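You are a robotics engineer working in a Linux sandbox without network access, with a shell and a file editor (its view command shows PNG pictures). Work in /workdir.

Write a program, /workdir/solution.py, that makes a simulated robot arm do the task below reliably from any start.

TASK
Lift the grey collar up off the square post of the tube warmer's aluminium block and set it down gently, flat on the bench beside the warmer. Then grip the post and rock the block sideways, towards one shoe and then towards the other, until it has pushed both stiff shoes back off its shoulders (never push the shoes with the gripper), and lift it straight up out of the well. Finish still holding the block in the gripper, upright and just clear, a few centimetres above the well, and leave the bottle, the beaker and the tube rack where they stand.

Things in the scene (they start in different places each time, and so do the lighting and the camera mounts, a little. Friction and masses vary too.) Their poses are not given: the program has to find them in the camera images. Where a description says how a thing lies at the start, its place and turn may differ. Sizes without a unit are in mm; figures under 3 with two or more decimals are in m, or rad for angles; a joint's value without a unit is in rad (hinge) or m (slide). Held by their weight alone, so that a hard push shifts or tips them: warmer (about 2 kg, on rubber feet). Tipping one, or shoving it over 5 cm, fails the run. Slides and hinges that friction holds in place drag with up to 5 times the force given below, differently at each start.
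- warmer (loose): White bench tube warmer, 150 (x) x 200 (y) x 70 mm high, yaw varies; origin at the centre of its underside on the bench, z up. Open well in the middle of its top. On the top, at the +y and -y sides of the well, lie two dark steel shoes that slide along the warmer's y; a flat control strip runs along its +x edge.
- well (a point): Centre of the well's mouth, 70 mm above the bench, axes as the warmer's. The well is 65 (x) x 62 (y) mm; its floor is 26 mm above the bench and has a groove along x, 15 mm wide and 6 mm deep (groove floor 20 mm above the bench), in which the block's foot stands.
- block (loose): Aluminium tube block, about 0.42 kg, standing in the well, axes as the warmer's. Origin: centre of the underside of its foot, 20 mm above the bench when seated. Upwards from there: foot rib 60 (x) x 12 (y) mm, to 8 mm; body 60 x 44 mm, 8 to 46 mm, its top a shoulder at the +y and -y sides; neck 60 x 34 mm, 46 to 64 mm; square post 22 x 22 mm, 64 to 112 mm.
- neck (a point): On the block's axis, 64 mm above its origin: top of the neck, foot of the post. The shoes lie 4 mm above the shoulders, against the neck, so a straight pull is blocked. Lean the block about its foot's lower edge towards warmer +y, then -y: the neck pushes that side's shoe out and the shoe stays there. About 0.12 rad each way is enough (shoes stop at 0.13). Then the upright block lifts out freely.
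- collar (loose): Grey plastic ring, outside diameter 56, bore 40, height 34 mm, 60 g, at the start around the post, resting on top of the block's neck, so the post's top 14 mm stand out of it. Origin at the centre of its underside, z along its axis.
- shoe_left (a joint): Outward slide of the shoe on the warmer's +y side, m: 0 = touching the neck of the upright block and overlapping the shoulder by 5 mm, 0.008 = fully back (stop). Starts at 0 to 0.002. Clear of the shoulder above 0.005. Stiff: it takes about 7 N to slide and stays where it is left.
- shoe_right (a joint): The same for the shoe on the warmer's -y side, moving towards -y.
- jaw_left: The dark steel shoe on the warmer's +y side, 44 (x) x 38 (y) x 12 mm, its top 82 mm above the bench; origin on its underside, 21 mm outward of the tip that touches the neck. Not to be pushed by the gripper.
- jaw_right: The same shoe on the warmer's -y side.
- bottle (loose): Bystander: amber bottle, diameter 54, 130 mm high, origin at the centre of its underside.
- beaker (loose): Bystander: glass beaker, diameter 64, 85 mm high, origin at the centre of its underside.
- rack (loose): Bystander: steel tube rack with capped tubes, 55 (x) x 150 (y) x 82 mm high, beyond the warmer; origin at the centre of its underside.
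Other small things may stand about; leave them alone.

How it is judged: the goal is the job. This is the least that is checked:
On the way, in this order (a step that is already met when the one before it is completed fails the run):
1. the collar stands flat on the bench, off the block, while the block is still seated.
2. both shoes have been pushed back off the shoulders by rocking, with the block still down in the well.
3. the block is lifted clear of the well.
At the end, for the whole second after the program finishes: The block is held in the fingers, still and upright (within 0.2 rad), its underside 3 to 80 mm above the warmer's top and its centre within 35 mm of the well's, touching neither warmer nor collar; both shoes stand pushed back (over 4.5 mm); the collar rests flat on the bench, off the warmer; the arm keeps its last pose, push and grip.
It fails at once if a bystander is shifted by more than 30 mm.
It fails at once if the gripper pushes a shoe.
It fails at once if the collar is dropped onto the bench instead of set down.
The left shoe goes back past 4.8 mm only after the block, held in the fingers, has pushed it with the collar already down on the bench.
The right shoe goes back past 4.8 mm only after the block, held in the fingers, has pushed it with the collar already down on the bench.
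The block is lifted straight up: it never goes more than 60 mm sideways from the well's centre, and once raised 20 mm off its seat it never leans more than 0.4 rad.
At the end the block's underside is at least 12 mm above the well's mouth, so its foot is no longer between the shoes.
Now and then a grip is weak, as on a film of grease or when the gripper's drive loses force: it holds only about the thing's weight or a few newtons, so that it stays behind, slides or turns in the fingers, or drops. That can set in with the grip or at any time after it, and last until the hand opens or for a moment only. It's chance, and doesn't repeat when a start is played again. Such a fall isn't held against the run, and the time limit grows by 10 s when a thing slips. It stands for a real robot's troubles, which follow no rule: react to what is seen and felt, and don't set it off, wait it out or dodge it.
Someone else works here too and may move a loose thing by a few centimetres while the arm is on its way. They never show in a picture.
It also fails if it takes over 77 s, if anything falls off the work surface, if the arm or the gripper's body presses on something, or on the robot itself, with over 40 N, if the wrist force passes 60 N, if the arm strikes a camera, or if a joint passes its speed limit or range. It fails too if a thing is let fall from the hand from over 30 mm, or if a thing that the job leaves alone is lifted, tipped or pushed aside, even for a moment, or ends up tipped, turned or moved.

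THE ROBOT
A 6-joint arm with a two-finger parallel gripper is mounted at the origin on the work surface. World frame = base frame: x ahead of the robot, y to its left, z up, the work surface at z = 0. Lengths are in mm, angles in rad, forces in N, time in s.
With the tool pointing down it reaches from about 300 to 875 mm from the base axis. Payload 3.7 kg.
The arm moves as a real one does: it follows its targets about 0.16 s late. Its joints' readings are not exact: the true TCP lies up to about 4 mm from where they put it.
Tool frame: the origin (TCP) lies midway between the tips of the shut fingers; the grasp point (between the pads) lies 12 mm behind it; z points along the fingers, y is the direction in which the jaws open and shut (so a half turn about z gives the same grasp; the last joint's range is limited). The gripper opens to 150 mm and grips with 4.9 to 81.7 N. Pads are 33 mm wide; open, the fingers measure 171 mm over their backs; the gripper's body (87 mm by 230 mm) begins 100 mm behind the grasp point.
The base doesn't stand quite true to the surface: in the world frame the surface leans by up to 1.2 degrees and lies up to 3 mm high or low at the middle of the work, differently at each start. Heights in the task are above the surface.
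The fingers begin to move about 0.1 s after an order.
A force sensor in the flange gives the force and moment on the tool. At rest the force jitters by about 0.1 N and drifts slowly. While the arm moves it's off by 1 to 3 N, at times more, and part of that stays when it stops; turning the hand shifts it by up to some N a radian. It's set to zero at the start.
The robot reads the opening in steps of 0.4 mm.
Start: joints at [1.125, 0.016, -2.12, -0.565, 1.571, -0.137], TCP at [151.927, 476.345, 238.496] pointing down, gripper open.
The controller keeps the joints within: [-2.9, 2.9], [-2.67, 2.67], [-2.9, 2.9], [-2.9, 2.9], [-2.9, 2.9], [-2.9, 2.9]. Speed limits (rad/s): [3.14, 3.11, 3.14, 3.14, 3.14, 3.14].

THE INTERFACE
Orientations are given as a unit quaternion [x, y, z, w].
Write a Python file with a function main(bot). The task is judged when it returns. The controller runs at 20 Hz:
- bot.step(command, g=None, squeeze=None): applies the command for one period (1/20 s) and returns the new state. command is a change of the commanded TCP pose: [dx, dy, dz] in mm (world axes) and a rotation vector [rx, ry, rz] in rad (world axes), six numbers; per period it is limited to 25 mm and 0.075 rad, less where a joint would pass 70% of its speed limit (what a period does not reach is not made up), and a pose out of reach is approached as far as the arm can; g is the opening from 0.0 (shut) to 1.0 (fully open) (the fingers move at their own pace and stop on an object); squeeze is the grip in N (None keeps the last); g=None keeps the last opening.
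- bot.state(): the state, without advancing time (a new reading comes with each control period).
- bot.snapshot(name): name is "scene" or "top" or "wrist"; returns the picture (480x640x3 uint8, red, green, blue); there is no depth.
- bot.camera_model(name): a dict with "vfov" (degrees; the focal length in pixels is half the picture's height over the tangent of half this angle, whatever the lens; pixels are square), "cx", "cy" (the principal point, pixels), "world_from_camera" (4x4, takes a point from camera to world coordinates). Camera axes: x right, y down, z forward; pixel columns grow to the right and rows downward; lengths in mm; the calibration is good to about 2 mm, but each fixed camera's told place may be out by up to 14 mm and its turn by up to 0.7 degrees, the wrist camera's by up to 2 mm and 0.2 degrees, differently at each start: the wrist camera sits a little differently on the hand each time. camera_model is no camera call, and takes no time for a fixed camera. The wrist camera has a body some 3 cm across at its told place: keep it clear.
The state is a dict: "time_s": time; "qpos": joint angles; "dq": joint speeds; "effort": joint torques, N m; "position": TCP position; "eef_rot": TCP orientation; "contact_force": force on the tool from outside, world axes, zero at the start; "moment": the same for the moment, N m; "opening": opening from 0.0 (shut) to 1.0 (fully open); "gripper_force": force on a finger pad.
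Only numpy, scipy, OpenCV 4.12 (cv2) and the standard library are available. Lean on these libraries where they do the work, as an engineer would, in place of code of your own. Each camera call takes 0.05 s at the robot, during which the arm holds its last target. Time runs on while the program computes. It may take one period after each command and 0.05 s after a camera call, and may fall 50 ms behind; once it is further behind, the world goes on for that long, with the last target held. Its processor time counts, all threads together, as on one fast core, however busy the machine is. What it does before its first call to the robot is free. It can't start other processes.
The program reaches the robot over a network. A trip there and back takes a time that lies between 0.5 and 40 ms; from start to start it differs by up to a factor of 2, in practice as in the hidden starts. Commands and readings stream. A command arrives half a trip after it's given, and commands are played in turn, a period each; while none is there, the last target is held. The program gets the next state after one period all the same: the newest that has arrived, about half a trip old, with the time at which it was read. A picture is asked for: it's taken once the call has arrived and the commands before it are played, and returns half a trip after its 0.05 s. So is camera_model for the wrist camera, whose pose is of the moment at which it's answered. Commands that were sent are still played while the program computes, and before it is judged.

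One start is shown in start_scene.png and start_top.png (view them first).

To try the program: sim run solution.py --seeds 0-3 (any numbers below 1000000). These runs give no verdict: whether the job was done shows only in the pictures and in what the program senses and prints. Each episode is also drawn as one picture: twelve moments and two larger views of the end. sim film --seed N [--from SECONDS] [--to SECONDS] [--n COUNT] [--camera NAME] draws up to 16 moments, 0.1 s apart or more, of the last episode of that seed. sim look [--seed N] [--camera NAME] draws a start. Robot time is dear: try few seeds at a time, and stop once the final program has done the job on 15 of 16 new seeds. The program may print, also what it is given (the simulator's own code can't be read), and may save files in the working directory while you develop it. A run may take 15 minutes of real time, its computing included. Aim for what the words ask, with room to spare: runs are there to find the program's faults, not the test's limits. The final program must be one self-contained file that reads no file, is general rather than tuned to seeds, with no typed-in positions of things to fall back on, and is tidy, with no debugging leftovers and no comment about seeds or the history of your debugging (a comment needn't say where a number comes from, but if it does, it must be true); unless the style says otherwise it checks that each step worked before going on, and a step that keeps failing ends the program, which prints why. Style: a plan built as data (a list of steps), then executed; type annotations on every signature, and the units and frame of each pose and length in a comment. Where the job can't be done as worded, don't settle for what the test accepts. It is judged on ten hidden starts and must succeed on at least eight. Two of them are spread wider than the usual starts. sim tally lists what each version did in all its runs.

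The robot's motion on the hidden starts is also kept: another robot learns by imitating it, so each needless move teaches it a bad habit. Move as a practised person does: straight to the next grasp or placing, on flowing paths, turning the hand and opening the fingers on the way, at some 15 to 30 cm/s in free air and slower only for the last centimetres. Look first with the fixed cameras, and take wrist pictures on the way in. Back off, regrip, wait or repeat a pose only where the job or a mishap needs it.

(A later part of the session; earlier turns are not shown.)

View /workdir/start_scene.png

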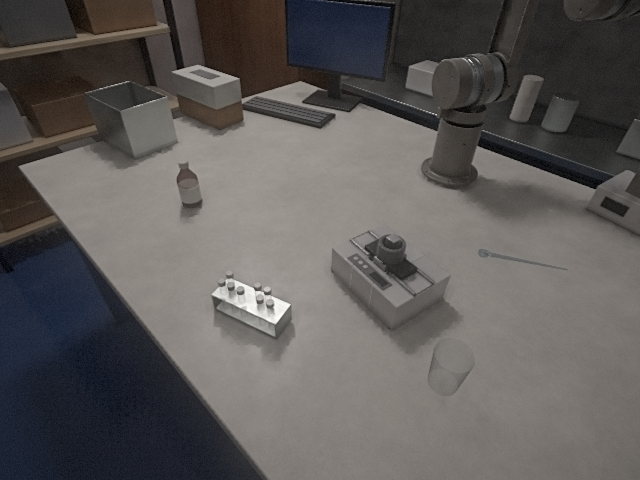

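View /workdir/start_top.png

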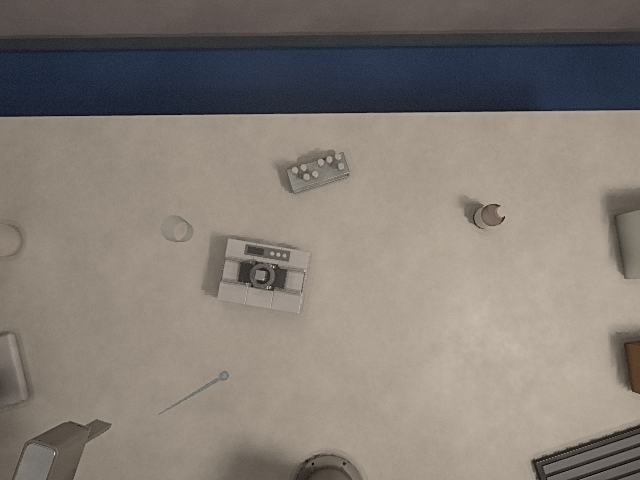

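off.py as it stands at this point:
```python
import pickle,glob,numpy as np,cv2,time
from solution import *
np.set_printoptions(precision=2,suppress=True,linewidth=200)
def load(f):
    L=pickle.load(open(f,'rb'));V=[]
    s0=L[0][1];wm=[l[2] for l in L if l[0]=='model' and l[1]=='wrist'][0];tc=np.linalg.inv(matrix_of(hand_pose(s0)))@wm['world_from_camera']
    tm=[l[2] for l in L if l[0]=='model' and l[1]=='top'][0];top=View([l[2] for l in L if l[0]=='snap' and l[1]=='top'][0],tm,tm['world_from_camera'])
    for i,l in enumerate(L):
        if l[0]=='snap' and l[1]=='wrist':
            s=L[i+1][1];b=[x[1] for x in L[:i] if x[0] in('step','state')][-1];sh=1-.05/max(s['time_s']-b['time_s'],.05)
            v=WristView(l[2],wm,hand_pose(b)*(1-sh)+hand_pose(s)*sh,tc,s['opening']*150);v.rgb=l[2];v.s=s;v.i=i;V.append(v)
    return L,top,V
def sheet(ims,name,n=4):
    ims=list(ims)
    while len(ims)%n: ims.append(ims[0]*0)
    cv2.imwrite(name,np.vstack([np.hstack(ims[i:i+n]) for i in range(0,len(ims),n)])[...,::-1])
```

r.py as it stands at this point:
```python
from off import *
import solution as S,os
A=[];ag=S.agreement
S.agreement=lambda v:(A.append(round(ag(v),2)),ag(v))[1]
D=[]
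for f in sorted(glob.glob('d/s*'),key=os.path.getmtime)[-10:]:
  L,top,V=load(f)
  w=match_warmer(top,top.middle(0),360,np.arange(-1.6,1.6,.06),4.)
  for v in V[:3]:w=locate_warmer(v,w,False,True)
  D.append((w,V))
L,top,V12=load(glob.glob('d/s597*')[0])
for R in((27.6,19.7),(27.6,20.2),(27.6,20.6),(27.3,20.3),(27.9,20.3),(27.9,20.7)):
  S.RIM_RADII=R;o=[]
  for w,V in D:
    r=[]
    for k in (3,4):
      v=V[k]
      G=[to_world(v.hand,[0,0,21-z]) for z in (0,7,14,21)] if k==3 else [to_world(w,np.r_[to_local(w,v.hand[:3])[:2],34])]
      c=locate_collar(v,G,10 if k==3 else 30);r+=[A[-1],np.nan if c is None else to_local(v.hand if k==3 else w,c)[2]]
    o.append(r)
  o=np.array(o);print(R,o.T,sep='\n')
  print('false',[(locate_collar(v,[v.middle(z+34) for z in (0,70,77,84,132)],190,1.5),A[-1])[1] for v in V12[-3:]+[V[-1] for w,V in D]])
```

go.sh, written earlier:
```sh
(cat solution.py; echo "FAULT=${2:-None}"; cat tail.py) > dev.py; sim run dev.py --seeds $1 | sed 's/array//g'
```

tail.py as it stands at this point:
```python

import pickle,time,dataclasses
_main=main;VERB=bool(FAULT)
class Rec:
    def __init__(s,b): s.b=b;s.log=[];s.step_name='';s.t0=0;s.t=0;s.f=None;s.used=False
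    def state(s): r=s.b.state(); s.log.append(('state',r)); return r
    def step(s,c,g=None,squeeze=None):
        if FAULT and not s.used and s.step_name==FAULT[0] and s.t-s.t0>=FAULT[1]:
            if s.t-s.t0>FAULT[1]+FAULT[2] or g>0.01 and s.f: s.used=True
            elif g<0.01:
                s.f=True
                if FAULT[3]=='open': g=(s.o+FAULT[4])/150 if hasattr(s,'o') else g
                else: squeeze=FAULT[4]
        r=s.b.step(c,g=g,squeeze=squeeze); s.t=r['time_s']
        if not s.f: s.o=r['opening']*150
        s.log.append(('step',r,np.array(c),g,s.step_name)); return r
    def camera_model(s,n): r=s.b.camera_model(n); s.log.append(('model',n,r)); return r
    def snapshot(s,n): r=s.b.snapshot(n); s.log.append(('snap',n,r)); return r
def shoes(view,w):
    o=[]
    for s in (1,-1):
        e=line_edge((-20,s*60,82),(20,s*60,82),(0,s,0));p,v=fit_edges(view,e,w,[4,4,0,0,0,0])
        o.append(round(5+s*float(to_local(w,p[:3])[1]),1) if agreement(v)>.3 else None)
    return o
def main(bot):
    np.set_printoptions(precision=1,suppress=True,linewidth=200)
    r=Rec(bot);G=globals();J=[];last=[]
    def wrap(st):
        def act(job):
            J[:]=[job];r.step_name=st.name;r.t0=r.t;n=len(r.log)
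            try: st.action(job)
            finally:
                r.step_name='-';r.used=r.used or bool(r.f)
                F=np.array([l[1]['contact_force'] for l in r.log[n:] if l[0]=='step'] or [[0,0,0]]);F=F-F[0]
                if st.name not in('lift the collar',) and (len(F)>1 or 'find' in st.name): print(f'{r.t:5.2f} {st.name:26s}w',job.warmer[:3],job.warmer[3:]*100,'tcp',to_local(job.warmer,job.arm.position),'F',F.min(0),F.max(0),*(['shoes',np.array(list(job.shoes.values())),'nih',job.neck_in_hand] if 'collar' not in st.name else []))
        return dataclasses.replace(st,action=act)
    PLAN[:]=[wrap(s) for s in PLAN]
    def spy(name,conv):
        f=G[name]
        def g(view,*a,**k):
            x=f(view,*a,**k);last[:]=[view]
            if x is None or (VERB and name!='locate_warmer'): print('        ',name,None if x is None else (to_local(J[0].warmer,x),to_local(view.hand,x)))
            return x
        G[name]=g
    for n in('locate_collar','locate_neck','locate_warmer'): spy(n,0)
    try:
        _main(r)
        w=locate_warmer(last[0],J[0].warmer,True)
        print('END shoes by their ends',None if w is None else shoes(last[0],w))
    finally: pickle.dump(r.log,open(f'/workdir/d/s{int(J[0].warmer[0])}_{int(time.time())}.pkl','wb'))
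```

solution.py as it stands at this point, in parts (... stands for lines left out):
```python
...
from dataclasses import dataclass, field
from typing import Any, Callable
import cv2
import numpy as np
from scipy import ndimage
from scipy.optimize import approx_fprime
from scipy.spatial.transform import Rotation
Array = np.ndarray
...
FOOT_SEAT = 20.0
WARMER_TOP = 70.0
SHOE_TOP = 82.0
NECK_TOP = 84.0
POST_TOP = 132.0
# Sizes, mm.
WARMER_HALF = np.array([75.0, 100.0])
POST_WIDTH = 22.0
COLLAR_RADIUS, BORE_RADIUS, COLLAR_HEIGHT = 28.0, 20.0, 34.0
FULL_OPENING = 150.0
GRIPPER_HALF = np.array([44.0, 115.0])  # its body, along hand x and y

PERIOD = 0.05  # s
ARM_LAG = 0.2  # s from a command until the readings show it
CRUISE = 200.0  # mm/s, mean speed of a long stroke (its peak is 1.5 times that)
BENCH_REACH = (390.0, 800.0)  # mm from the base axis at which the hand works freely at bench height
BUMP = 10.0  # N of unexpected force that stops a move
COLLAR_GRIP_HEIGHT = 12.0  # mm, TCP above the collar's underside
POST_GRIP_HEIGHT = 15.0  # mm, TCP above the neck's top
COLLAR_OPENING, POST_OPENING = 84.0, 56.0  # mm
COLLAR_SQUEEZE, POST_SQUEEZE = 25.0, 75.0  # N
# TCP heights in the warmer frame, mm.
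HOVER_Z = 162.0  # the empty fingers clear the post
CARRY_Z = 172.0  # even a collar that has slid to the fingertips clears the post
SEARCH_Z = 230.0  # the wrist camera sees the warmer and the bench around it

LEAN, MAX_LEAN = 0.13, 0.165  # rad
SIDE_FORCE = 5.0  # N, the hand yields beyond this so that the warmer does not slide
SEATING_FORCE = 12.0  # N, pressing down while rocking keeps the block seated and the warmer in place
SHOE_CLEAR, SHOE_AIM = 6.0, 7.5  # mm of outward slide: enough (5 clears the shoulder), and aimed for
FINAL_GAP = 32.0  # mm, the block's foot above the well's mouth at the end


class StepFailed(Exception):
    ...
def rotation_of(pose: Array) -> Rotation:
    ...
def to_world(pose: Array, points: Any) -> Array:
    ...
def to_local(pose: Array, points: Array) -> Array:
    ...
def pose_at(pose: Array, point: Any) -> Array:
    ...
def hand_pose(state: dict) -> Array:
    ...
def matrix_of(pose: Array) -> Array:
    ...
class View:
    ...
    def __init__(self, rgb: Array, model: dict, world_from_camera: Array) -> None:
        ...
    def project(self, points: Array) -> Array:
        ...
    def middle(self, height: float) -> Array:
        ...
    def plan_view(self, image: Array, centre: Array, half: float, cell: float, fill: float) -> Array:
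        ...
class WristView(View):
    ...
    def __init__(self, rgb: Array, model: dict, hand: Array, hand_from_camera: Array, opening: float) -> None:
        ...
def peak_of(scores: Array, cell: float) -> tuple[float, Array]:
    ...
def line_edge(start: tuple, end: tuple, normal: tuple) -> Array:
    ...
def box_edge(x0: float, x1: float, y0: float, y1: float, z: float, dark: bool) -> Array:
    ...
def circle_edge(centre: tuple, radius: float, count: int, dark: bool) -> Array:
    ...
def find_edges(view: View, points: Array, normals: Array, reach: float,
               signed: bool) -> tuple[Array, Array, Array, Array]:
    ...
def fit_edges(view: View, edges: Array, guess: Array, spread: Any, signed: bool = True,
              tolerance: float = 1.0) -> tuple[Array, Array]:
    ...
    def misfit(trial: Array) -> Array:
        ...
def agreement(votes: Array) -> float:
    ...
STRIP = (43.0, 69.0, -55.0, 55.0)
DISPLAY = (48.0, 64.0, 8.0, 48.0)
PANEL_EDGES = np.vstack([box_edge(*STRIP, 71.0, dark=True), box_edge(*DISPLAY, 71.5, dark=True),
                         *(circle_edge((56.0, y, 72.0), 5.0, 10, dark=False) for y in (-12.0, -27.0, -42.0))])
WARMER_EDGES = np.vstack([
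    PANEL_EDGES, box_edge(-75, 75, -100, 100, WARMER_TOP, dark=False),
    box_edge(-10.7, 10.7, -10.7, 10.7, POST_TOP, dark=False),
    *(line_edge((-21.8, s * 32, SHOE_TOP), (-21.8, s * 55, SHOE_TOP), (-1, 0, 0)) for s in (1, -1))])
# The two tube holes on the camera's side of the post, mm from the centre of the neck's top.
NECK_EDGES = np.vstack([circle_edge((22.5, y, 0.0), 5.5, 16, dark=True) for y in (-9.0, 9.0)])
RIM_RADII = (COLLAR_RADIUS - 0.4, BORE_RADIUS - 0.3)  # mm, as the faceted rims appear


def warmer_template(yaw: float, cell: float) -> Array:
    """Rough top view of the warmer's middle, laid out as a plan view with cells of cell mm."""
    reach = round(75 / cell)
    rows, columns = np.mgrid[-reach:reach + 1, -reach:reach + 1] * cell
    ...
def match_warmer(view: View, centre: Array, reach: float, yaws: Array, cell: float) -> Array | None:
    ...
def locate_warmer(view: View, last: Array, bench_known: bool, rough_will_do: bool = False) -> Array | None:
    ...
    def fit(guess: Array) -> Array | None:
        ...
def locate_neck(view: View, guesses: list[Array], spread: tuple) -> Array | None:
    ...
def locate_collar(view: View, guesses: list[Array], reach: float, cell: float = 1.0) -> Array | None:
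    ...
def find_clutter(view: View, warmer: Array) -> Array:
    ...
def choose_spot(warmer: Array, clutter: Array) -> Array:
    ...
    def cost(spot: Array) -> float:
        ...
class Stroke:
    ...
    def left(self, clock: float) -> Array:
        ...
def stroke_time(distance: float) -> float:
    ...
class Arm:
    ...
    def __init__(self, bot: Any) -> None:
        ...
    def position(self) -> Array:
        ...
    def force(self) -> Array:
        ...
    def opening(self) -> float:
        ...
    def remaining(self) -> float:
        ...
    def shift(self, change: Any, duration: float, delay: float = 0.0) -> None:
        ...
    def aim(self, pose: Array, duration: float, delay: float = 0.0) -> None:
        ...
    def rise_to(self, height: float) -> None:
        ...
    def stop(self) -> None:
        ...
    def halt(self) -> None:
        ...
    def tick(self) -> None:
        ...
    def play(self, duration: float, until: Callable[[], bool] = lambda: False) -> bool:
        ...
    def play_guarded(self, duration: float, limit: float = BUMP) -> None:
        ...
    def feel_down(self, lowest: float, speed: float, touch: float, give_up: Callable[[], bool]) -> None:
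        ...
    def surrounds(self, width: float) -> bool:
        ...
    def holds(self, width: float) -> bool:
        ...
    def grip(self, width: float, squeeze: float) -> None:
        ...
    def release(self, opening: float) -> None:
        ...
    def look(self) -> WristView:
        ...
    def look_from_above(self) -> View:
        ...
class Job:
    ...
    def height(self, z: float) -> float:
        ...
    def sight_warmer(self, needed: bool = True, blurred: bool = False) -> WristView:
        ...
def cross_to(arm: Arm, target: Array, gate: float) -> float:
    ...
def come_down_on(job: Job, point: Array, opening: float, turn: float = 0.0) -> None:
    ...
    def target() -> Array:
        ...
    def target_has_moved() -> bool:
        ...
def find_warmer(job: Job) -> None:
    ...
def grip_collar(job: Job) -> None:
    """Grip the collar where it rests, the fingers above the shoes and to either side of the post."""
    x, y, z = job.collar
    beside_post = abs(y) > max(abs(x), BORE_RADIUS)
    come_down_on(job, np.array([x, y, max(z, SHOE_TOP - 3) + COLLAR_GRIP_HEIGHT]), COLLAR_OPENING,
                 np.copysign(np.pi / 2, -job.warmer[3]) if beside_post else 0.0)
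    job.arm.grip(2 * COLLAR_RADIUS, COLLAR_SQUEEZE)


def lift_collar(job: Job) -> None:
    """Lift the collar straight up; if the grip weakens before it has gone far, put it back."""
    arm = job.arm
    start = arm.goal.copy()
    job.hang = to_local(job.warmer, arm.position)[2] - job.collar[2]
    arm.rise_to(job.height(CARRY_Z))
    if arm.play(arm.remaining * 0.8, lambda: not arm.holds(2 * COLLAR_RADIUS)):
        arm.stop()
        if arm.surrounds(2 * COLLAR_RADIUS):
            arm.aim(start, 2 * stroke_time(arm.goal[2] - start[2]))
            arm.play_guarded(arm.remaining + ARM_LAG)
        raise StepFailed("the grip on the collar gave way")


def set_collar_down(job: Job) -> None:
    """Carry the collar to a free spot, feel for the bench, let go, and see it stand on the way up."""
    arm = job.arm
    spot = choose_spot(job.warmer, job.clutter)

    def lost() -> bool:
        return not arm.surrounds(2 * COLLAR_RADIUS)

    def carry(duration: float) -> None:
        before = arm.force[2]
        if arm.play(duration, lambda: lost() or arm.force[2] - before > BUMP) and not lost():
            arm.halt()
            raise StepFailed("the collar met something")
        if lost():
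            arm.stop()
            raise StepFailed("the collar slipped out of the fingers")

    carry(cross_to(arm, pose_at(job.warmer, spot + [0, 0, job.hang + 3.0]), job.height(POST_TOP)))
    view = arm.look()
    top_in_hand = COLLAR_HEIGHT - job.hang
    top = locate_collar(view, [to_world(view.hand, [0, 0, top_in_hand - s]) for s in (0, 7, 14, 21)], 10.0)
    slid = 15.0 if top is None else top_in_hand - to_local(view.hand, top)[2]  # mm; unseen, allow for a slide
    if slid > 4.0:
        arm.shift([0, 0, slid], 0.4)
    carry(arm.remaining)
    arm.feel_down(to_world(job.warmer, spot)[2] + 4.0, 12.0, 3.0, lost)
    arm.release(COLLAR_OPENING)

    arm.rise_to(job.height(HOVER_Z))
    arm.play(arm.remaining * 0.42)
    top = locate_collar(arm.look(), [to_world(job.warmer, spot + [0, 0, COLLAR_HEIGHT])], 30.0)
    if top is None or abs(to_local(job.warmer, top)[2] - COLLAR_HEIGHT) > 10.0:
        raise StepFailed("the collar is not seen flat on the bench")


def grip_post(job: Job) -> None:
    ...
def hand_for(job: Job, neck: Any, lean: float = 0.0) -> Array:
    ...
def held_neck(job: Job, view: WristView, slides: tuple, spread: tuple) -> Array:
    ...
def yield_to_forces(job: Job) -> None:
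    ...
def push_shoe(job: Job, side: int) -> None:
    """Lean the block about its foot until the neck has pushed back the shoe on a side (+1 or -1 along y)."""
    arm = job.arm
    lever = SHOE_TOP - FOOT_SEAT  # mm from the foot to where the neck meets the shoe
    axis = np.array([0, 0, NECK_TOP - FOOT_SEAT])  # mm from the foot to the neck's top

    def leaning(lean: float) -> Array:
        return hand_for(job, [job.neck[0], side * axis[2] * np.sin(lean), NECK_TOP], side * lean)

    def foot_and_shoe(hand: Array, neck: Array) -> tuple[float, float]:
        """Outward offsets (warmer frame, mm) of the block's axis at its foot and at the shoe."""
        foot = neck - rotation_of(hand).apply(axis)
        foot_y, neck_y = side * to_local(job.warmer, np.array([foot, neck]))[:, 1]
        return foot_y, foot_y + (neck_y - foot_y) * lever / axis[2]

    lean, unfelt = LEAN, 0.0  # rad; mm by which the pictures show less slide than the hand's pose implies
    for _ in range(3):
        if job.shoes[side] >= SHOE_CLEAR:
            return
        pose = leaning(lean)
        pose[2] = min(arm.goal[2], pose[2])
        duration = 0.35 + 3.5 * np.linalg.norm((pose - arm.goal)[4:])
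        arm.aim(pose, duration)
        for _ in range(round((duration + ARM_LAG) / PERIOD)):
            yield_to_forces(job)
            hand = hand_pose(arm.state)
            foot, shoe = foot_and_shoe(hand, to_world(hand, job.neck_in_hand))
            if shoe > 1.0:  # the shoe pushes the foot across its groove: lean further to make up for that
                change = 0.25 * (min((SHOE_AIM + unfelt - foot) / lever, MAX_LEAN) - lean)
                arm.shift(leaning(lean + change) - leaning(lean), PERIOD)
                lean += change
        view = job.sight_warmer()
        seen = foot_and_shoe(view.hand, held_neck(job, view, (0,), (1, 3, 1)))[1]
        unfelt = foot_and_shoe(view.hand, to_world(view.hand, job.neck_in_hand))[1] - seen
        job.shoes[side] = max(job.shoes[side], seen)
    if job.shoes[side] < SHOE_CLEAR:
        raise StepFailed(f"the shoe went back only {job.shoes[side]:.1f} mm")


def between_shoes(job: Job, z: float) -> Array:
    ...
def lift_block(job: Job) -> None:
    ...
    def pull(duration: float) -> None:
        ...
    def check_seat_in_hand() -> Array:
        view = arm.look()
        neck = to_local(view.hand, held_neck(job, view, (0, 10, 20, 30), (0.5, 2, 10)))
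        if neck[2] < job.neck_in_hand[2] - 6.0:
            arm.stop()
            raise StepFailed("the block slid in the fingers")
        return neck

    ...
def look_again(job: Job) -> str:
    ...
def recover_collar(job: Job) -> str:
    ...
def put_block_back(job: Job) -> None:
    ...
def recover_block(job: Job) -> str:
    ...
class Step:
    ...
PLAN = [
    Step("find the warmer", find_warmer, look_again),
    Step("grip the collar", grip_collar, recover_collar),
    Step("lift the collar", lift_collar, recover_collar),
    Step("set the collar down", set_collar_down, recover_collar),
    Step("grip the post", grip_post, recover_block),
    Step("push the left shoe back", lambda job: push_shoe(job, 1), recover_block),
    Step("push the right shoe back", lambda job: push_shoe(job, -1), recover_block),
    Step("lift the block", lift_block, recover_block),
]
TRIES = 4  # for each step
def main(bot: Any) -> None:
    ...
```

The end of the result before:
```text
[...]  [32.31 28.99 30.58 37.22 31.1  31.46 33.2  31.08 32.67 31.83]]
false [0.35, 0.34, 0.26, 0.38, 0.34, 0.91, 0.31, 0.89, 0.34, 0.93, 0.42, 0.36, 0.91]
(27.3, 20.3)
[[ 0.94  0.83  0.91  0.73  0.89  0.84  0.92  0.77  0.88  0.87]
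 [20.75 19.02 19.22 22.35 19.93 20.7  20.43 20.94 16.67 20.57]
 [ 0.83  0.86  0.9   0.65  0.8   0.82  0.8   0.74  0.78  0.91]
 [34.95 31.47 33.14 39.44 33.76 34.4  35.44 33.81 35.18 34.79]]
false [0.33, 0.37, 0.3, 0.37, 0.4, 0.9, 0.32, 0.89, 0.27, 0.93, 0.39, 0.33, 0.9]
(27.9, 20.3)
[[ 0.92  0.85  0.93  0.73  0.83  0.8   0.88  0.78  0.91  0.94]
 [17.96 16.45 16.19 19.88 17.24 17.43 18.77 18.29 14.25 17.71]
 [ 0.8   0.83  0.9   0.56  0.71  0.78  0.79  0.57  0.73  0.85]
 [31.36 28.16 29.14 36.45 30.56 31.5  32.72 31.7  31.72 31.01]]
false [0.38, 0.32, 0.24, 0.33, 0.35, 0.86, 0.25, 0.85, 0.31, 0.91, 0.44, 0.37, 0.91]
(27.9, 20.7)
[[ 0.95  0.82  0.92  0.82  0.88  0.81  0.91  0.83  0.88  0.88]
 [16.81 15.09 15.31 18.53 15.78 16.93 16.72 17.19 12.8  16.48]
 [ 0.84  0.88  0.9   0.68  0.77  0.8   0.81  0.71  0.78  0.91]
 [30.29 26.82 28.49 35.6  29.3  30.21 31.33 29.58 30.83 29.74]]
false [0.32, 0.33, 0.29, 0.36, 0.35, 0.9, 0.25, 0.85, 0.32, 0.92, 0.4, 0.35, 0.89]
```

```bash
cd /workdir; cat > r.py <<'E'
from off import *
import os
for f in sorted(glob.glob('d/s*'),key=os.path.getmtime)[-10:]:
  L,top,V=load(f)
  w=match_warmer(top,top.middle(0),360,np.arange(-1.6,1.6,.06),4.)
  for v in V[:3]:w=locate_warmer(v,w,False,True)
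  R=rotation_of(w).inv();S=[l for l in L if l[0]=='step']
  g=[l[1] for l in S if l[4]=='grip the post'][-7];print(f[2:6],w[3:]*100,end=' ')
  for n in('push the left shoe back','push the right shoe back'):
    Q=[l[1] for l in S if l[4]==n];s=Q[-2];h=hand_pose(s);ln=R.apply(rotation_of(h).apply([0,0,1]))[1]
    F=R.apply(s['contact_force']-g['contact_force']);M=R.apply(s['moment']-g['moment'])
    # moment about the foot: flange assumed 0.225 above TCP
    r=R.apply(rotation_of(h).apply([0,0,.305]));Mf=M+np.cross(r,F)
    print('| lean %.3f foot %.1f'%(ln,to_local(w,to_world(h,[0,0,-80.4]))[1]),F,'M %.2f shoeN %.1f'%(M[0],Mf[0]/.062),end=' ')
  print()
E
python3 r.py
```

```text
s551 [-11.     1.48  -1.35] | lean 0.126 foot -1.6 [-3.59 -4.49 12.57] M -0.70 shoeN 18.4 | lean -0.159 foot 1.8 [-1.39  5.73 12.37] M 1.29 shoeN -16.8 
s685 [28.56 -0.61 -0.28] | lean 0.142 foot -2.0 [-4.77 -5.15 10.95] M -0.86 shoeN 18.9 | lean -0.149 foot 1.8 [-2.73  4.44 13.38] M 0.65 shoeN -20.8 
s454 [-12.49  -0.38   1.06] | lean 0.136 foot -1.9 [-5.7  -6.49 13.63] M -1.42 shoeN 17.9 | lean -0.147 foot 1.4 [-2.45  3.65 11.94] M 0.29 shoeN -21.7 
s514 [-36.5    1.23  -0.76] | lean 0.120 foot -3.2 [-3.4  -7.63 11.04] M -1.70 shoeN 16.3 | lean -0.162 foot 0.6 [-3.81  5.07 12.42] M 1.10 shoeN -16.8 
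s443 [ 1.63 -0.7  -0.82] | lean 0.135 foot -2.0 [-5.91 -3.66 13.23] M -0.75 shoeN 14.5 | lean -0.147 foot 1.3 [-1.54  5.36 13.94] M 1.19 shoeN -16.9 
s514 [-34.     0.92  -1.87] | lean 0.140 foot -2.0 [-3.85 -7.58 11.3 ] M -1.70 shoeN 17.3 | lean -0.148 foot 1.6 [-2.57  4.44 11.89] M 0.42 shoeN -23.4 
s450 [-35.55   1.28  -0.98] | lean 0.127 foot -2.5 [-4.05 -6.69 12.99] M -1.55 shoeN 15.7 | lean -0.161 foot 1.3 [-4.51  5.39 14.74] M 1.05 shoeN -20.8 
s505 [-32.77  -1.73   1.71] | lean 0.132 foot -2.1 [-4.14 -6.55 12.45] M -1.28 shoeN 19.4 | lean -0.162 foot 2.0 [-0.1   6.74  7.41] M 1.39 shoeN -16.2 
s558 [12.46 -0.78  0.31] | lean 0.143 foot -2.4 [-5.05 -5.31 12.91] M -0.79 shoeN 22.2 | lean -0.155 foot 1.9 [-0.79  5.87 10.73] M 1.20 shoeN -17.3 
s653 [-31.19  -0.74  -0.64] | lean 0.136 foot -1.8 [-3.92 -7.96 11.07] M -1.76 shoeN 17.8 | lean -0.153 foot 1.9 [-0.43  1.84 11.48] M -0.27 shoeN -21.9
```

```bash
cd /workdir; python3 - <<'E'
exec(open('ed.py').read())
rep("(COLLAR_RADIUS - 0.4, BORE_RADIUS - 0.3)  # mm, as the faceted rims appear","(COLLAR_RADIUS - 0.7, BORE_RADIUS + 0.4)  # mm, as the collar's faceted rims appear")
rep("0.13, 0.165","0.135, 0.18")
between("def lift_collar","def set_collar_down",'''def lift_collar(job: Job) -> None:
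    """Lift the collar straight up; if the grip weakens while the post still guides it, put it back."""
    arm = job.arm
    start = arm.goal.copy()
    job.hang = to_local(job.warmer, arm.position)[2] - job.collar[2]

    def weak_early() -> bool:
        return not arm.holds(COLLAR_WIDTH) and arm.command[2] - start[2] < POST_TOP - NECK_TOP - 3.0

    def lost() -> bool:
        return not arm.surrounds(COLLAR_WIDTH)

    arm.rise_to(job.height(CARRY_Z))
    if arm.play(arm.remaining * 0.8, lambda: weak_early() or lost()):
        arm.stop()
        if not arm.play(ARM_LAG, lost):
            arm.feel_down(start[2] + 3.0, 30.0, 3.0, lost)
        raise StepFailed("the grip on the collar gave way")


''')
s=s.replace("2 * COLLAR_RADIUS","COLLAR_WIDTH")
rep("FULL_OPENING = 150.0","COLLAR_WIDTH = 2 * COLLAR_RADIUS\nFULL_OPENING = 150.0")
rep("if slid > 4.0","if slid > 2.5")
rep("+ 4.0, 12.0, 3.0, lost","+ 4.0, 10.0, 3.0, lost")
rep("arm.remaining * 0.42","arm.remaining * 0.35")
rep("(0, 10, 20, 30), (0.5, 2, 10)))\n        if neck[2] < job.neck_in_hand[2] - 6.0:","(0, 10, 20, 30), (0.25, 2, 10)))\n        if neck[2] < job.neck_in_hand[2] - 8.0:")
rep("lean, unfelt = LEAN, 0.0  # rad; mm by which the pictures show less slide than the hand's pose implies","lean, lost_travel = LEAN, 0.0  # rad; mm of the lean that did not reach the shoe in the last picture")
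rep("SHOE_AIM + unfelt - foot","SHOE_AIM + lost_travel - foot")
rep("        unfelt = foot_and_shoe(view.hand, to_world(view.hand, job.neck_in_hand))[1] - seen\n","        lost_travel = foot + lever * lean - seen\n")
rep("if shoe > 1.0:  #","if shoe > 1.0 or lost_travel:  #")
save()
t=open('tail.py').read()
t=t.replace("    for n in('locate_collar'","""    if FAULT and FAULT[0]=='move':
        D=np.array([25.,-22,0,.15,0,0]);_fw=Job.sight_warmer;cnt=[0];_mw=match_warmer
        def sw(job,*a,**k):
            v=_fw(job,*a,**k);cnt[0]+=1
            if cnt[0]==1: job.warmer=job.warmer+D
            return v
        Job.sight_warmer=sw
        _gp=PLAN[4].action
        def gp(job):
            if cnt[0]<100: job.warmer=job.warmer-D;cnt[0]=100
            _gp(job)
        PLAN[4]=dataclasses.replace(PLAN[4],action=gp)
    for n in('locate_collar'""")
open('tail.py','w').write(t)
E
(echo ======move;  sh go.sh 24 "('move',0,0,0,0)";echo ======weak lift;  sh go.sh 25 "('lift the block',1.45,3,'sq',4.9)"; echo ======collar drop early;  sh go.sh 26 "('set the collar down',0.0,.3,'open',2)"; echo ======weak collar;  sh go.sh 27 "('lift the collar',0.1,3,'sq',4.9)"; echo ====stay;  sh go.sh 28 "('lift the collar',0.0,.35,'open',1.5)") | grep -v drawn
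```

```text
======move
seed 24: ran (17.62 s)
  peaks (forces smoothed over 0.04 s; joint_speed as a share of its limit): {'wrist_N': 18.12, 'joint_speed': 0.42}
  printed:
     0.00 find the warmer           w [546.7 -55.2   0. ] [2. 0. 0.] tcp [-384.3  538.8  237.8] F [0 0 0] [0 0 0] shoes [0. 0.] nih [  0.   0. -15.]
     5.11 grip the collar           w [560.1 -68.4  -2.2] [ 0.4  1.5 -2.6] tcp [ 0.8  0.4 97.7] F [-2.5 -1.  -2.2] [3.8 3.1 1.7]
             locate_collar (([-125.9,    5.5,  171.2]), ([ 1.2,  2.9, 20.6]))
             locate_collar (([-135. ,    3.4,   34.3]), ([ 1.9,  1.8, -5.9]))
     8.61 set the collar down       w [560.1 -68.4  -2.2] [ 0.4  1.5 -2.6] tcp [-136.7    1.7   50. ] F [-3.4 -1.3 -1.9] [ 0.7  1.4 15.9]
             locate_neck (([-0. ,  1.5, 84. ]), ([ -0.7,   2.3, -16.6]))
    11.27 grip the post             w [560.  -68.3  -2.2] [ 0.4  1.5 -2.6] tcp [  0.6  -0.7 100.6] F [-1.2 -4.1 -2.1] [2.4 1.4 0.7] shoes [0. 0.] nih [ -0.7   2.3 -16.6]
             locate_neck (([ 1.1,  7.4, 82.3]), ([ -1.1,   2.6, -18. ]))
    12.37 push the left shoe back   w [560.1 -68.2  -2.2] [ 0.   1.5 -2.6] tcp [  2.1   7.2 100.6] F [-4.8 -1.1  0. ] [ 0.2  1.6 10.6] shoes [7.2 0. ] nih [ -0.7   2.3 -16.6]
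             locate_neck (([ 2.2, -7.5, 83.3]), ([ -1.1,   2.5, -18.1]))
    13.97 push the right shoe back  w [559.9 -67.9  -2.2] [ 0.2  1.5 -2.6] tcp [  3.2 -13.2 100.8] F [-0.4 -0.2 -1.6] [ 5.7 11.   3.9] shoes [7.2 7.1] nih [ -0.7   2.3 -16.6]
             locate_neck (([ -0.2,   0.6, 109.2]), ([ -1.1,   2.5, -18.3]))
             locate_neck (([  0.1,   0.8, 164.6]), ([ -1.1,   2.4, -18.3]))
             locate_neck (([ -0.3,   0.7, 164.5]), ([ -1.1,   2.5, -18.3]))
    16.27 lift the block            w [559.9 -67.9  -2.2] [ 0.2  1.5 -2.6] tcp [  0.8  -1.7 182.9] F [  0.   -6.6 -20.8] [5.  0.4 0. ] shoes [7.2 7.1] nih [ -1.1   2.4 -18.3]
    Done: the collar is on the bench and the block is held above the well.
    END shoes by their ends [7.6, 8.0]
1 run
======weak lift
seed 25: ran (21.97 s)
  peaks (forces smoothed over 0.04 s; joint_speed as a share of its limit): {'wrist_N': 18.77, 'joint_speed': 0.31}
  printed:
     0.00 find the warmer           w [432.4 -66.7   0. ] [-10.   0.   0.] tcp [-333.3  512.2  238.2] F [0 0 0] [0 0 0] shoes [0. 0.] nih [  0.   0. -15.]
     4.06 grip the collar           w [442.  -65.    3.8] [-10.7   0.7   1.3] tcp [ 0.1  0.  96.8] F [-1.5 -1.5 -1.9] [1.1 2.  3. ]
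             locate_collar (([  -3.5, -164.1,  172.4]), ([-2.4,  2.6, 21.3]))
             locate_collar (([  -1.2, -173.6,   34.8]), ([-0.3,  1.3, -5.1]))
     7.56 set the collar down       w [442.  -65.    3.8] [-10.7   0.7   1.3] tcp [  -1.  -174.8   49.9] F [-2.1 -2.3 -2. ] [ 1.8  1.  12.8]
             locate_neck (([-0.1,  1.4, 84. ]), ([ -0.5,   2. , -16. ]))
     9.81 grip the post             w [442.  -65.    3.8] [-10.8   0.7   1.3] tcp [  0.4  -0.5 100. ] F [-1.9 -3.9 -0.2] [1.3 1.2 3.3] shoes [0. 0.] nih [ -0.5   2.  -16. ]
             locate_neck (([ 1. ,  7.7, 82.3]), ([ -1. ,   2.4, -17.4]))
    10.91 push the left shoe back   w [442.  -65.    3.8] [-10.8   0.7   1.3] tcp [ 1.9  7.8 99.8] F [-2.7 -3.8  0. ] [ 0.8  0.1 10. ] shoes [7.4 0. ] nih [ -0.5   2.  -16. ]
             locate_neck (([ 2.1, -7.5, 84. ]), ([ -0.8,   2. , -16.9]))
    12.51 push the right shoe back  w [441.9 -64.9   3.8] [-10.6   0.7   1.3] tcp [  2.8 -12.3 100.4] F [-0.5  0.  -1.2] [ 5.9 11.8  5.7] shoes [7.4 7.2] nih [ -0.5   2.  -16. ]
             locate_neck (([ -1. ,   0.5, 108.4]), ([ -0.8,   2.2, -17.2]))
    14.02 lift the block            w [441.9 -64.9   3.8] [-10.6   0.7   1.3] tcp [ -0.1  -1.8 150.3] F [ -0.7  -5.6 -19.6] [2.4 0.1 0.5] shoes [7.4 7.2] nih [ -0.5   2.  -16. ]
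    Could not lift the block: the grip on the post gave way.
             locate_neck (([ -1.2,   0.7, 136.4]), ([ -1.1,   2.8, -18.9]))
             locate_neck (([ 0.3,  0.4, 81.7]), ([ -1.2,   2.9, -18.9]))
             locate_neck (([ 0.1,  0.4, 81.9]), ([ -2.1,   3. , -21.4]))
             locate_neck (([ 0.7,  2.4, 84. ]), ([  0.4,   2. , -15.4]))
    18.32 grip the post             w [441.9 -65.    3.8] [-10.7   0.7   1.3] tcp [ 0.3  0.4 99.4] F [-0.2 -2.1 -0.5] [0.7 0.1 0.7] shoes [7.4 7.2] nih [  0.4   2.  -15.4]
             locate_neck (([ -0.1,   0.7, 108.1]), ([ -0. ,   2.3, -17.1]))
             locate_neck (([  0.4,   0.5, 164.1]), ([  0. ,   2.3, -17. ]))
             locate_neck (([  0.1,   0.5, 164.1]), ([  0. ,   2.3, -17. ]))
    20.62 lift the block            w [441.9 -65.    3.8] [-10.7   0.7   1.3] tcp [  0.2  -1.8 181.2] F [-1.  -0.5 -4.9] [1.  2.  3.6] shoes [7.4 7.2] nih [  0.    2.3 -17. ]
    Done: the collar is on the bench and the block is held above the well.
    END shoes by their ends [9.2, 7.8]
1 run
======collar drop early
seed 26: ran (20.62 s)
  peaks (forces smoothed over 0.04 s; joint_speed as a share of its limit): {'wrist_N': 21.74, 'joint_speed': 0.42}
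  printed:
     0.00 find the warmer           w [521.9 -82.7   0. ] [14.  0.  0.] tcp [-288.6  604.7  237.8] F [0 0 0] [0 0 0] shoes [0. 0.] nih [  0.   0. -15.]
     4.41 grip the collar           w [539.1 -89.7  -1.8] [16.4  0.  -0.4] tcp [ 0.4  0.2 96.8] F [-1.8 -1.6 -2.3] [1.9 3.1 1.5]
     5.51 set the collar down       w [539.1 -89.7  -1.8] [16.4  0.  -0.4] tcp [-57.6   1.1 172. ] F [ 0.  -0.7  0. ] [1.9 1.2 2.5]
    Could not set the collar down: the collar slipped out of the fingers.
             locate_collar (([  2.1,  -2.9, 123.7]), ([  92.6,   -3.1, -106.7]))
     8.51 grip the collar           w [539.2 -89.9  -1.8] [16.4  0.  -0.4] tcp [ 0.8  0.6 97.2] F [-0.9 -1.7 -1.2] [1.1 1.3 1.5]
             locate_collar (([-128. ,    1.7,  170.5]), ([ 1.7,  1.5, 22. ]))
             locate_collar (([-133.7,    1.3,   39.2]), ([ 3.6, -0.1, -1.3]))
    12.06 set the collar down       w [539.2 -89.9  -1.8] [16.4  0.  -0.4] tcp [-137.4    1.5   50.5] F [-2.8 -2.4 -1.5] [ 1.8  0.8 14.9]
             locate_neck (([-0.1,  0.3, 84. ]), ([ -0.9,   1.3, -16.8]))
    14.22 grip the post             w [539.  -89.5  -1.8] [16.2  0.  -0.4] tcp [  0.7  -1.  100.7] F [-0.9 -5.2 -2. ] [2.9 0.  1.5] shoes [0. 0.] nih [ -0.9   1.3 -16.8]
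             locate_neck (([ 0.8,  8. , 83.5]), ([ -1.1,   1.5, -17.2]))
    15.32 push the left shoe back   w [539.2 -89.7  -1.8] [16.1  0.  -0.4] tcp [  1.8   9.1 100.7] F [-4.2 -1.3  0. ] [ 0.   0.8 10.1] shoes [7.7 0. ] nih [ -0.9   1.3 -16.8]
             locate_neck (([ 2.2, -7.5, 84.3]), ([ -1.1,   1.5, -17.2]))
    16.97 push the right shoe back  w [538.8 -89.4  -1.8] [16.4  0.  -0.4] tcp [  3.2 -11.9 101.1] F [-1.7 -0.8 -7.1] [ 4.4 11.8  7.6] shoes [7.7 7.1] nih [ -0.9   1.3 -16.8]
             locate_neck (([ -0.1,   0.8, 111.5]), ([ -1. ,   1.5, -17. ]))
             locate_neck (([  0.3,   0.9, 166.1]), ([ -0.9,   1.5, -16.8]))
             locate_neck (([ -0.1,   0.9, 165.8]), ([ -1. ,   1.4, -17.2]))
    19.27 lift the block            w [538.8 -89.4  -1.8] [16.4  0.  -0.4] tcp [  0.9  -0.5 183.1] F [ -0.6  -6.1 -16. ] [3.8 0.3 0. ] shoes [7.7 7.1] nih [ -0.9   1.5 -16.8]
    Done: the collar is on the bench and the block is held above the well.
    END shoes by their ends [8.2, 8.1]
1 run
======weak collar
seed 27: ran (23.99 s, 0.07 s of it while the program computed)
  peaks (forces smoothed over 0.04 s; joint_speed as a share of its limit): {'wrist_N': 26.15, 'joint_speed': 0.23}
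  printed:
     0.00 find the warmer           w [563.2 -86.6   0. ] [-16.   0.   0.] tcp [-495.9  489.7  237.9] F [0 0 0] [0 0 0] shoes [0. 0.] nih [  0.   0. -15.]
     4.46 grip the collar           w [555.7 -84.3  -0.9] [-13.9   0.3  -1.8] tcp [ 0.6  0.3 97.4] F [-4.3 -3.4 -1.2] [0.8 1.2 1.7]
    Could not lift the collar: the grip on the collar gave way.
     6.46 grip the collar           w [555.7 -84.3  -0.9] [-13.9   0.3  -1.8] tcp [ 0.4  0.5 96.9] F [ 0.  -0.2 -0.2] [0.4 0.4 0.8]
             locate_collar (([  1.4, 168.7, 170.7]), ([-1.3, -0.1, 21.1]))
             locate_collar (([ -0. , 175.5,  34.4]), ([-0.4, -0.5, -5.9]))
    10.01 set the collar down       w [555.7 -84.3  -0.9] [-13.9   0.3  -1.8] tcp [  0.4 176.1  50.3] F [-2.4 -0.6 -2.2] [ 2.5  2.4 11.2]
             locate_warmer None
    12.26 grip the post             w [555.7 -84.4  -0.9] [-13.8   0.3  -1.8] tcp [  0.6   0.5 100.3] F [-0.9 -1.3 -0.6] [1.6 1.  3.1] shoes [0. 0.] nih [  0.   0. -15.]
    Could not grip the post: the warmer is not in the wrist picture.
             locate_neck (([ 0.3,  0.2, 85.2]), ([ -0.3,  -0. , -15.2]))
             locate_neck (([ 0.6,  0.2, 86.2]), ([  0.5,  -0.3, -13.2]))
             locate_neck (([ 0.5,  0.2, 86.2]), ([ -0.1,   0. , -15.5]))
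    13.77 grip the post             w [555.8 -84.1  -0.9] [-14.4   0.3  -1.8] tcp [  0.6   0.2 101.6] F [-0.1 -0.4 -0.4] [0.5 0.1 0.5] shoes [0. 0.] nih [ -0.1   0.  -15.5]
             locate_neck (([ 2.4,  8.1, 85.9]), ([ -0.5,  -0.1, -16.1]))
    14.87 push the left shoe back   w [555.6 -84.5  -0.9] [-13.9   0.3  -1.8] tcp [  2.7  10.6 101.8] F [-8.5 -6.1 -2.8] [ 0.8  0.8 20.4] shoes [7.8 0. ] nih [ -0.1   0.  -15.5]
             locate_warmer None
    16.52 push the right shoe back  w [555.6 -84.5  -0.9] [-13.9   0.3  -1.8] tcp [  3.  -10.  101.8] F [-1.7 -0.2 -4.9] [ 6.1 11.3  6.3] shoes [7.8 0. ] nih [ -0.1   0.  -15.5]
    Could not push the right shoe back: the warmer is not in the wrist picture.
             locate_warmer None
             locate_neck (([ 2.5, -7.4, 85.1]), ([ -0.6,  -0.1, -16.9]))
             locate_neck (([ 2.1,  0.1, 85. ]), ([  1. ,  10.4, -17.4]))
             locate_neck (([ 2.3,  0.6, 85. ]), ([ -0.3,   0. , -16.2]))
    19.18 grip the post             w [555.6 -84.   -0.9] [-14.3   0.3  -1.8] tcp [  2.6   0.6 101.2] F [-1.9 -3.1 -2.4] [1.2 0.4 2.5] shoes [7.8 0. ] nih [ -0.3   0.  -16.2]
             locate_neck (([ 2.7, -7.9, 85.1]), ([ -0.3,   0. , -16.1]))
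    20.27 push the right shoe back  w [555.8 -83.6  -0.9] [-14.4   0.3  -1.8] tcp [  2.9 -10.1 101.1] F [-11.   -0.8   0. ] [ 0.   2.  19.4] shoes [7.8 7.6] nih [ -0.3   0.  -16.2]
             locate_neck (([  2.5,   0.5, 111.3]), ([ -0.3,   0.1, -16.3]))
             locate_neck (([  2.7,   0.9, 166.1]), ([ -0.3,   0. , -16.2]))
             locate_neck (([  2.3,   0.9, 166. ]), ([ -0.3,   0. , -16.2]))
    22.57 lift the block            w [555.8 -83.6  -0.9] [-14.4   0.3  -1.8] tcp [  2.7   0.9 182.4] F [  0.   -3.  -18.6] [7.7 0.6 0.3] shoes [7.8 7.6] nih [ -0.3   0.  -16.2]
    Done: the collar is on the bench and the block is held above the well.
    END shoes by their ends [7.9, 7.7]
1 run
====stay
seed 28: ran (17.97 s)
  peaks (forces smoothed over 0.04 s; joint_speed as a share of its limit): {'wrist_N': 19.06, 'joint_speed': 0.3}
  printed:
     0.00 find the warmer           w [539.2  18.4   0. ] [-34.   0.   0.] tcp [-517.9  302.   237.9] F [0 0 0] [0 0 0] shoes [0. 0.] nih [  0.   0. -15.]
     4.01 grip the collar           w [548.9   7.1   3.3] [-37.6   0.7  -0.2] tcp [ 0.6  0.4 97.6] F [-2.9 -3.1 -1.4] [1.5 1.4 2.7]
    Could not lift the collar: the grip on the collar gave way.
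     5.66 grip the collar           w [548.9   7.1   3.3] [-37.6   0.7  -0.2] tcp [-0.   0.9 96.7] F [-0.6 -1.  -0.3] [0.5 0.2 0.4]
             locate_collar (([   1.2, -164.2,  170.6]), ([ 1. ,  2. , 19.1]))
             locate_collar (([   2.5, -172.7,   32.1]), ([ 3.1,  1.2, -6.4]))
     9.36 set the collar down       w [548.9   7.1   3.3] [-37.6   0.7  -0.2] tcp [  -0.7 -173.8   48.4] F [-4.1 -1.3 -2.2] [ 1.6  1.4 12.9]
             locate_neck (([ 0.8,  1.5, 84. ]), ([  0.2,   1.2, -16.3]))
    11.62 grip the post             w [548.8   6.9   3.3] [-37.2   0.7  -0.2] tcp [  0.6   0.3 100.3] F [-1.6 -2.6 -2.7] [1.6 2.  1.5] shoes [0. 0.] nih [  0.2   1.2 -16.3]
             locate_neck (([ 1.7,  7.7, 82. ]), ([ -0.4,   1.7, -18.3]))
    12.72 push the left shoe back   w [548.6   6.9   3.3] [-37.2   0.7  -0.2] tcp [  1.9   8.5 100.3] F [-3.6 -4.5  0. ] [0.  0.  7.2] shoes [7.5 0. ] nih [  0.2   1.2 -16.3]
             locate_neck (([ 1.7, -7.2, 82.7]), ([ -0.3,   1.6, -18.3]))
    14.32 push the right shoe back  w [548.9   7.1   3.3] [-37.5   0.7  -0.2] tcp [  2.  -11.8 100.5] F [-0.9 -0.5 -3.2] [8.1 8.5 3.7] shoes [7.5 6.9] nih [  0.2   1.2 -16.3]
             locate_neck (([  0.1,   1.3, 108.3]), ([ -0.6,   1.9, -19.6]))
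             locate_neck (([  0.2,   1.7, 162.9]), ([ -0.6,   1.9, -19.6]))
             locate_neck (([ -0.1,   1.6, 162.8]), ([ -0.7,   2. , -19.7]))
    16.62 lift the block            w [548.9   7.1   3.3] [-37.5   0.7  -0.2] tcp [  0.5  -0.4 182.6] F [ -0.7  -3.4 -16.5] [2.  0.4 1. ] shoes [7.5 6.9] nih [ -0.6   1.9 -19.6]
    Done: the collar is on the bench and the block is held above the well.
    END shoes by their ends [7.2, 6.9]
1 run
```

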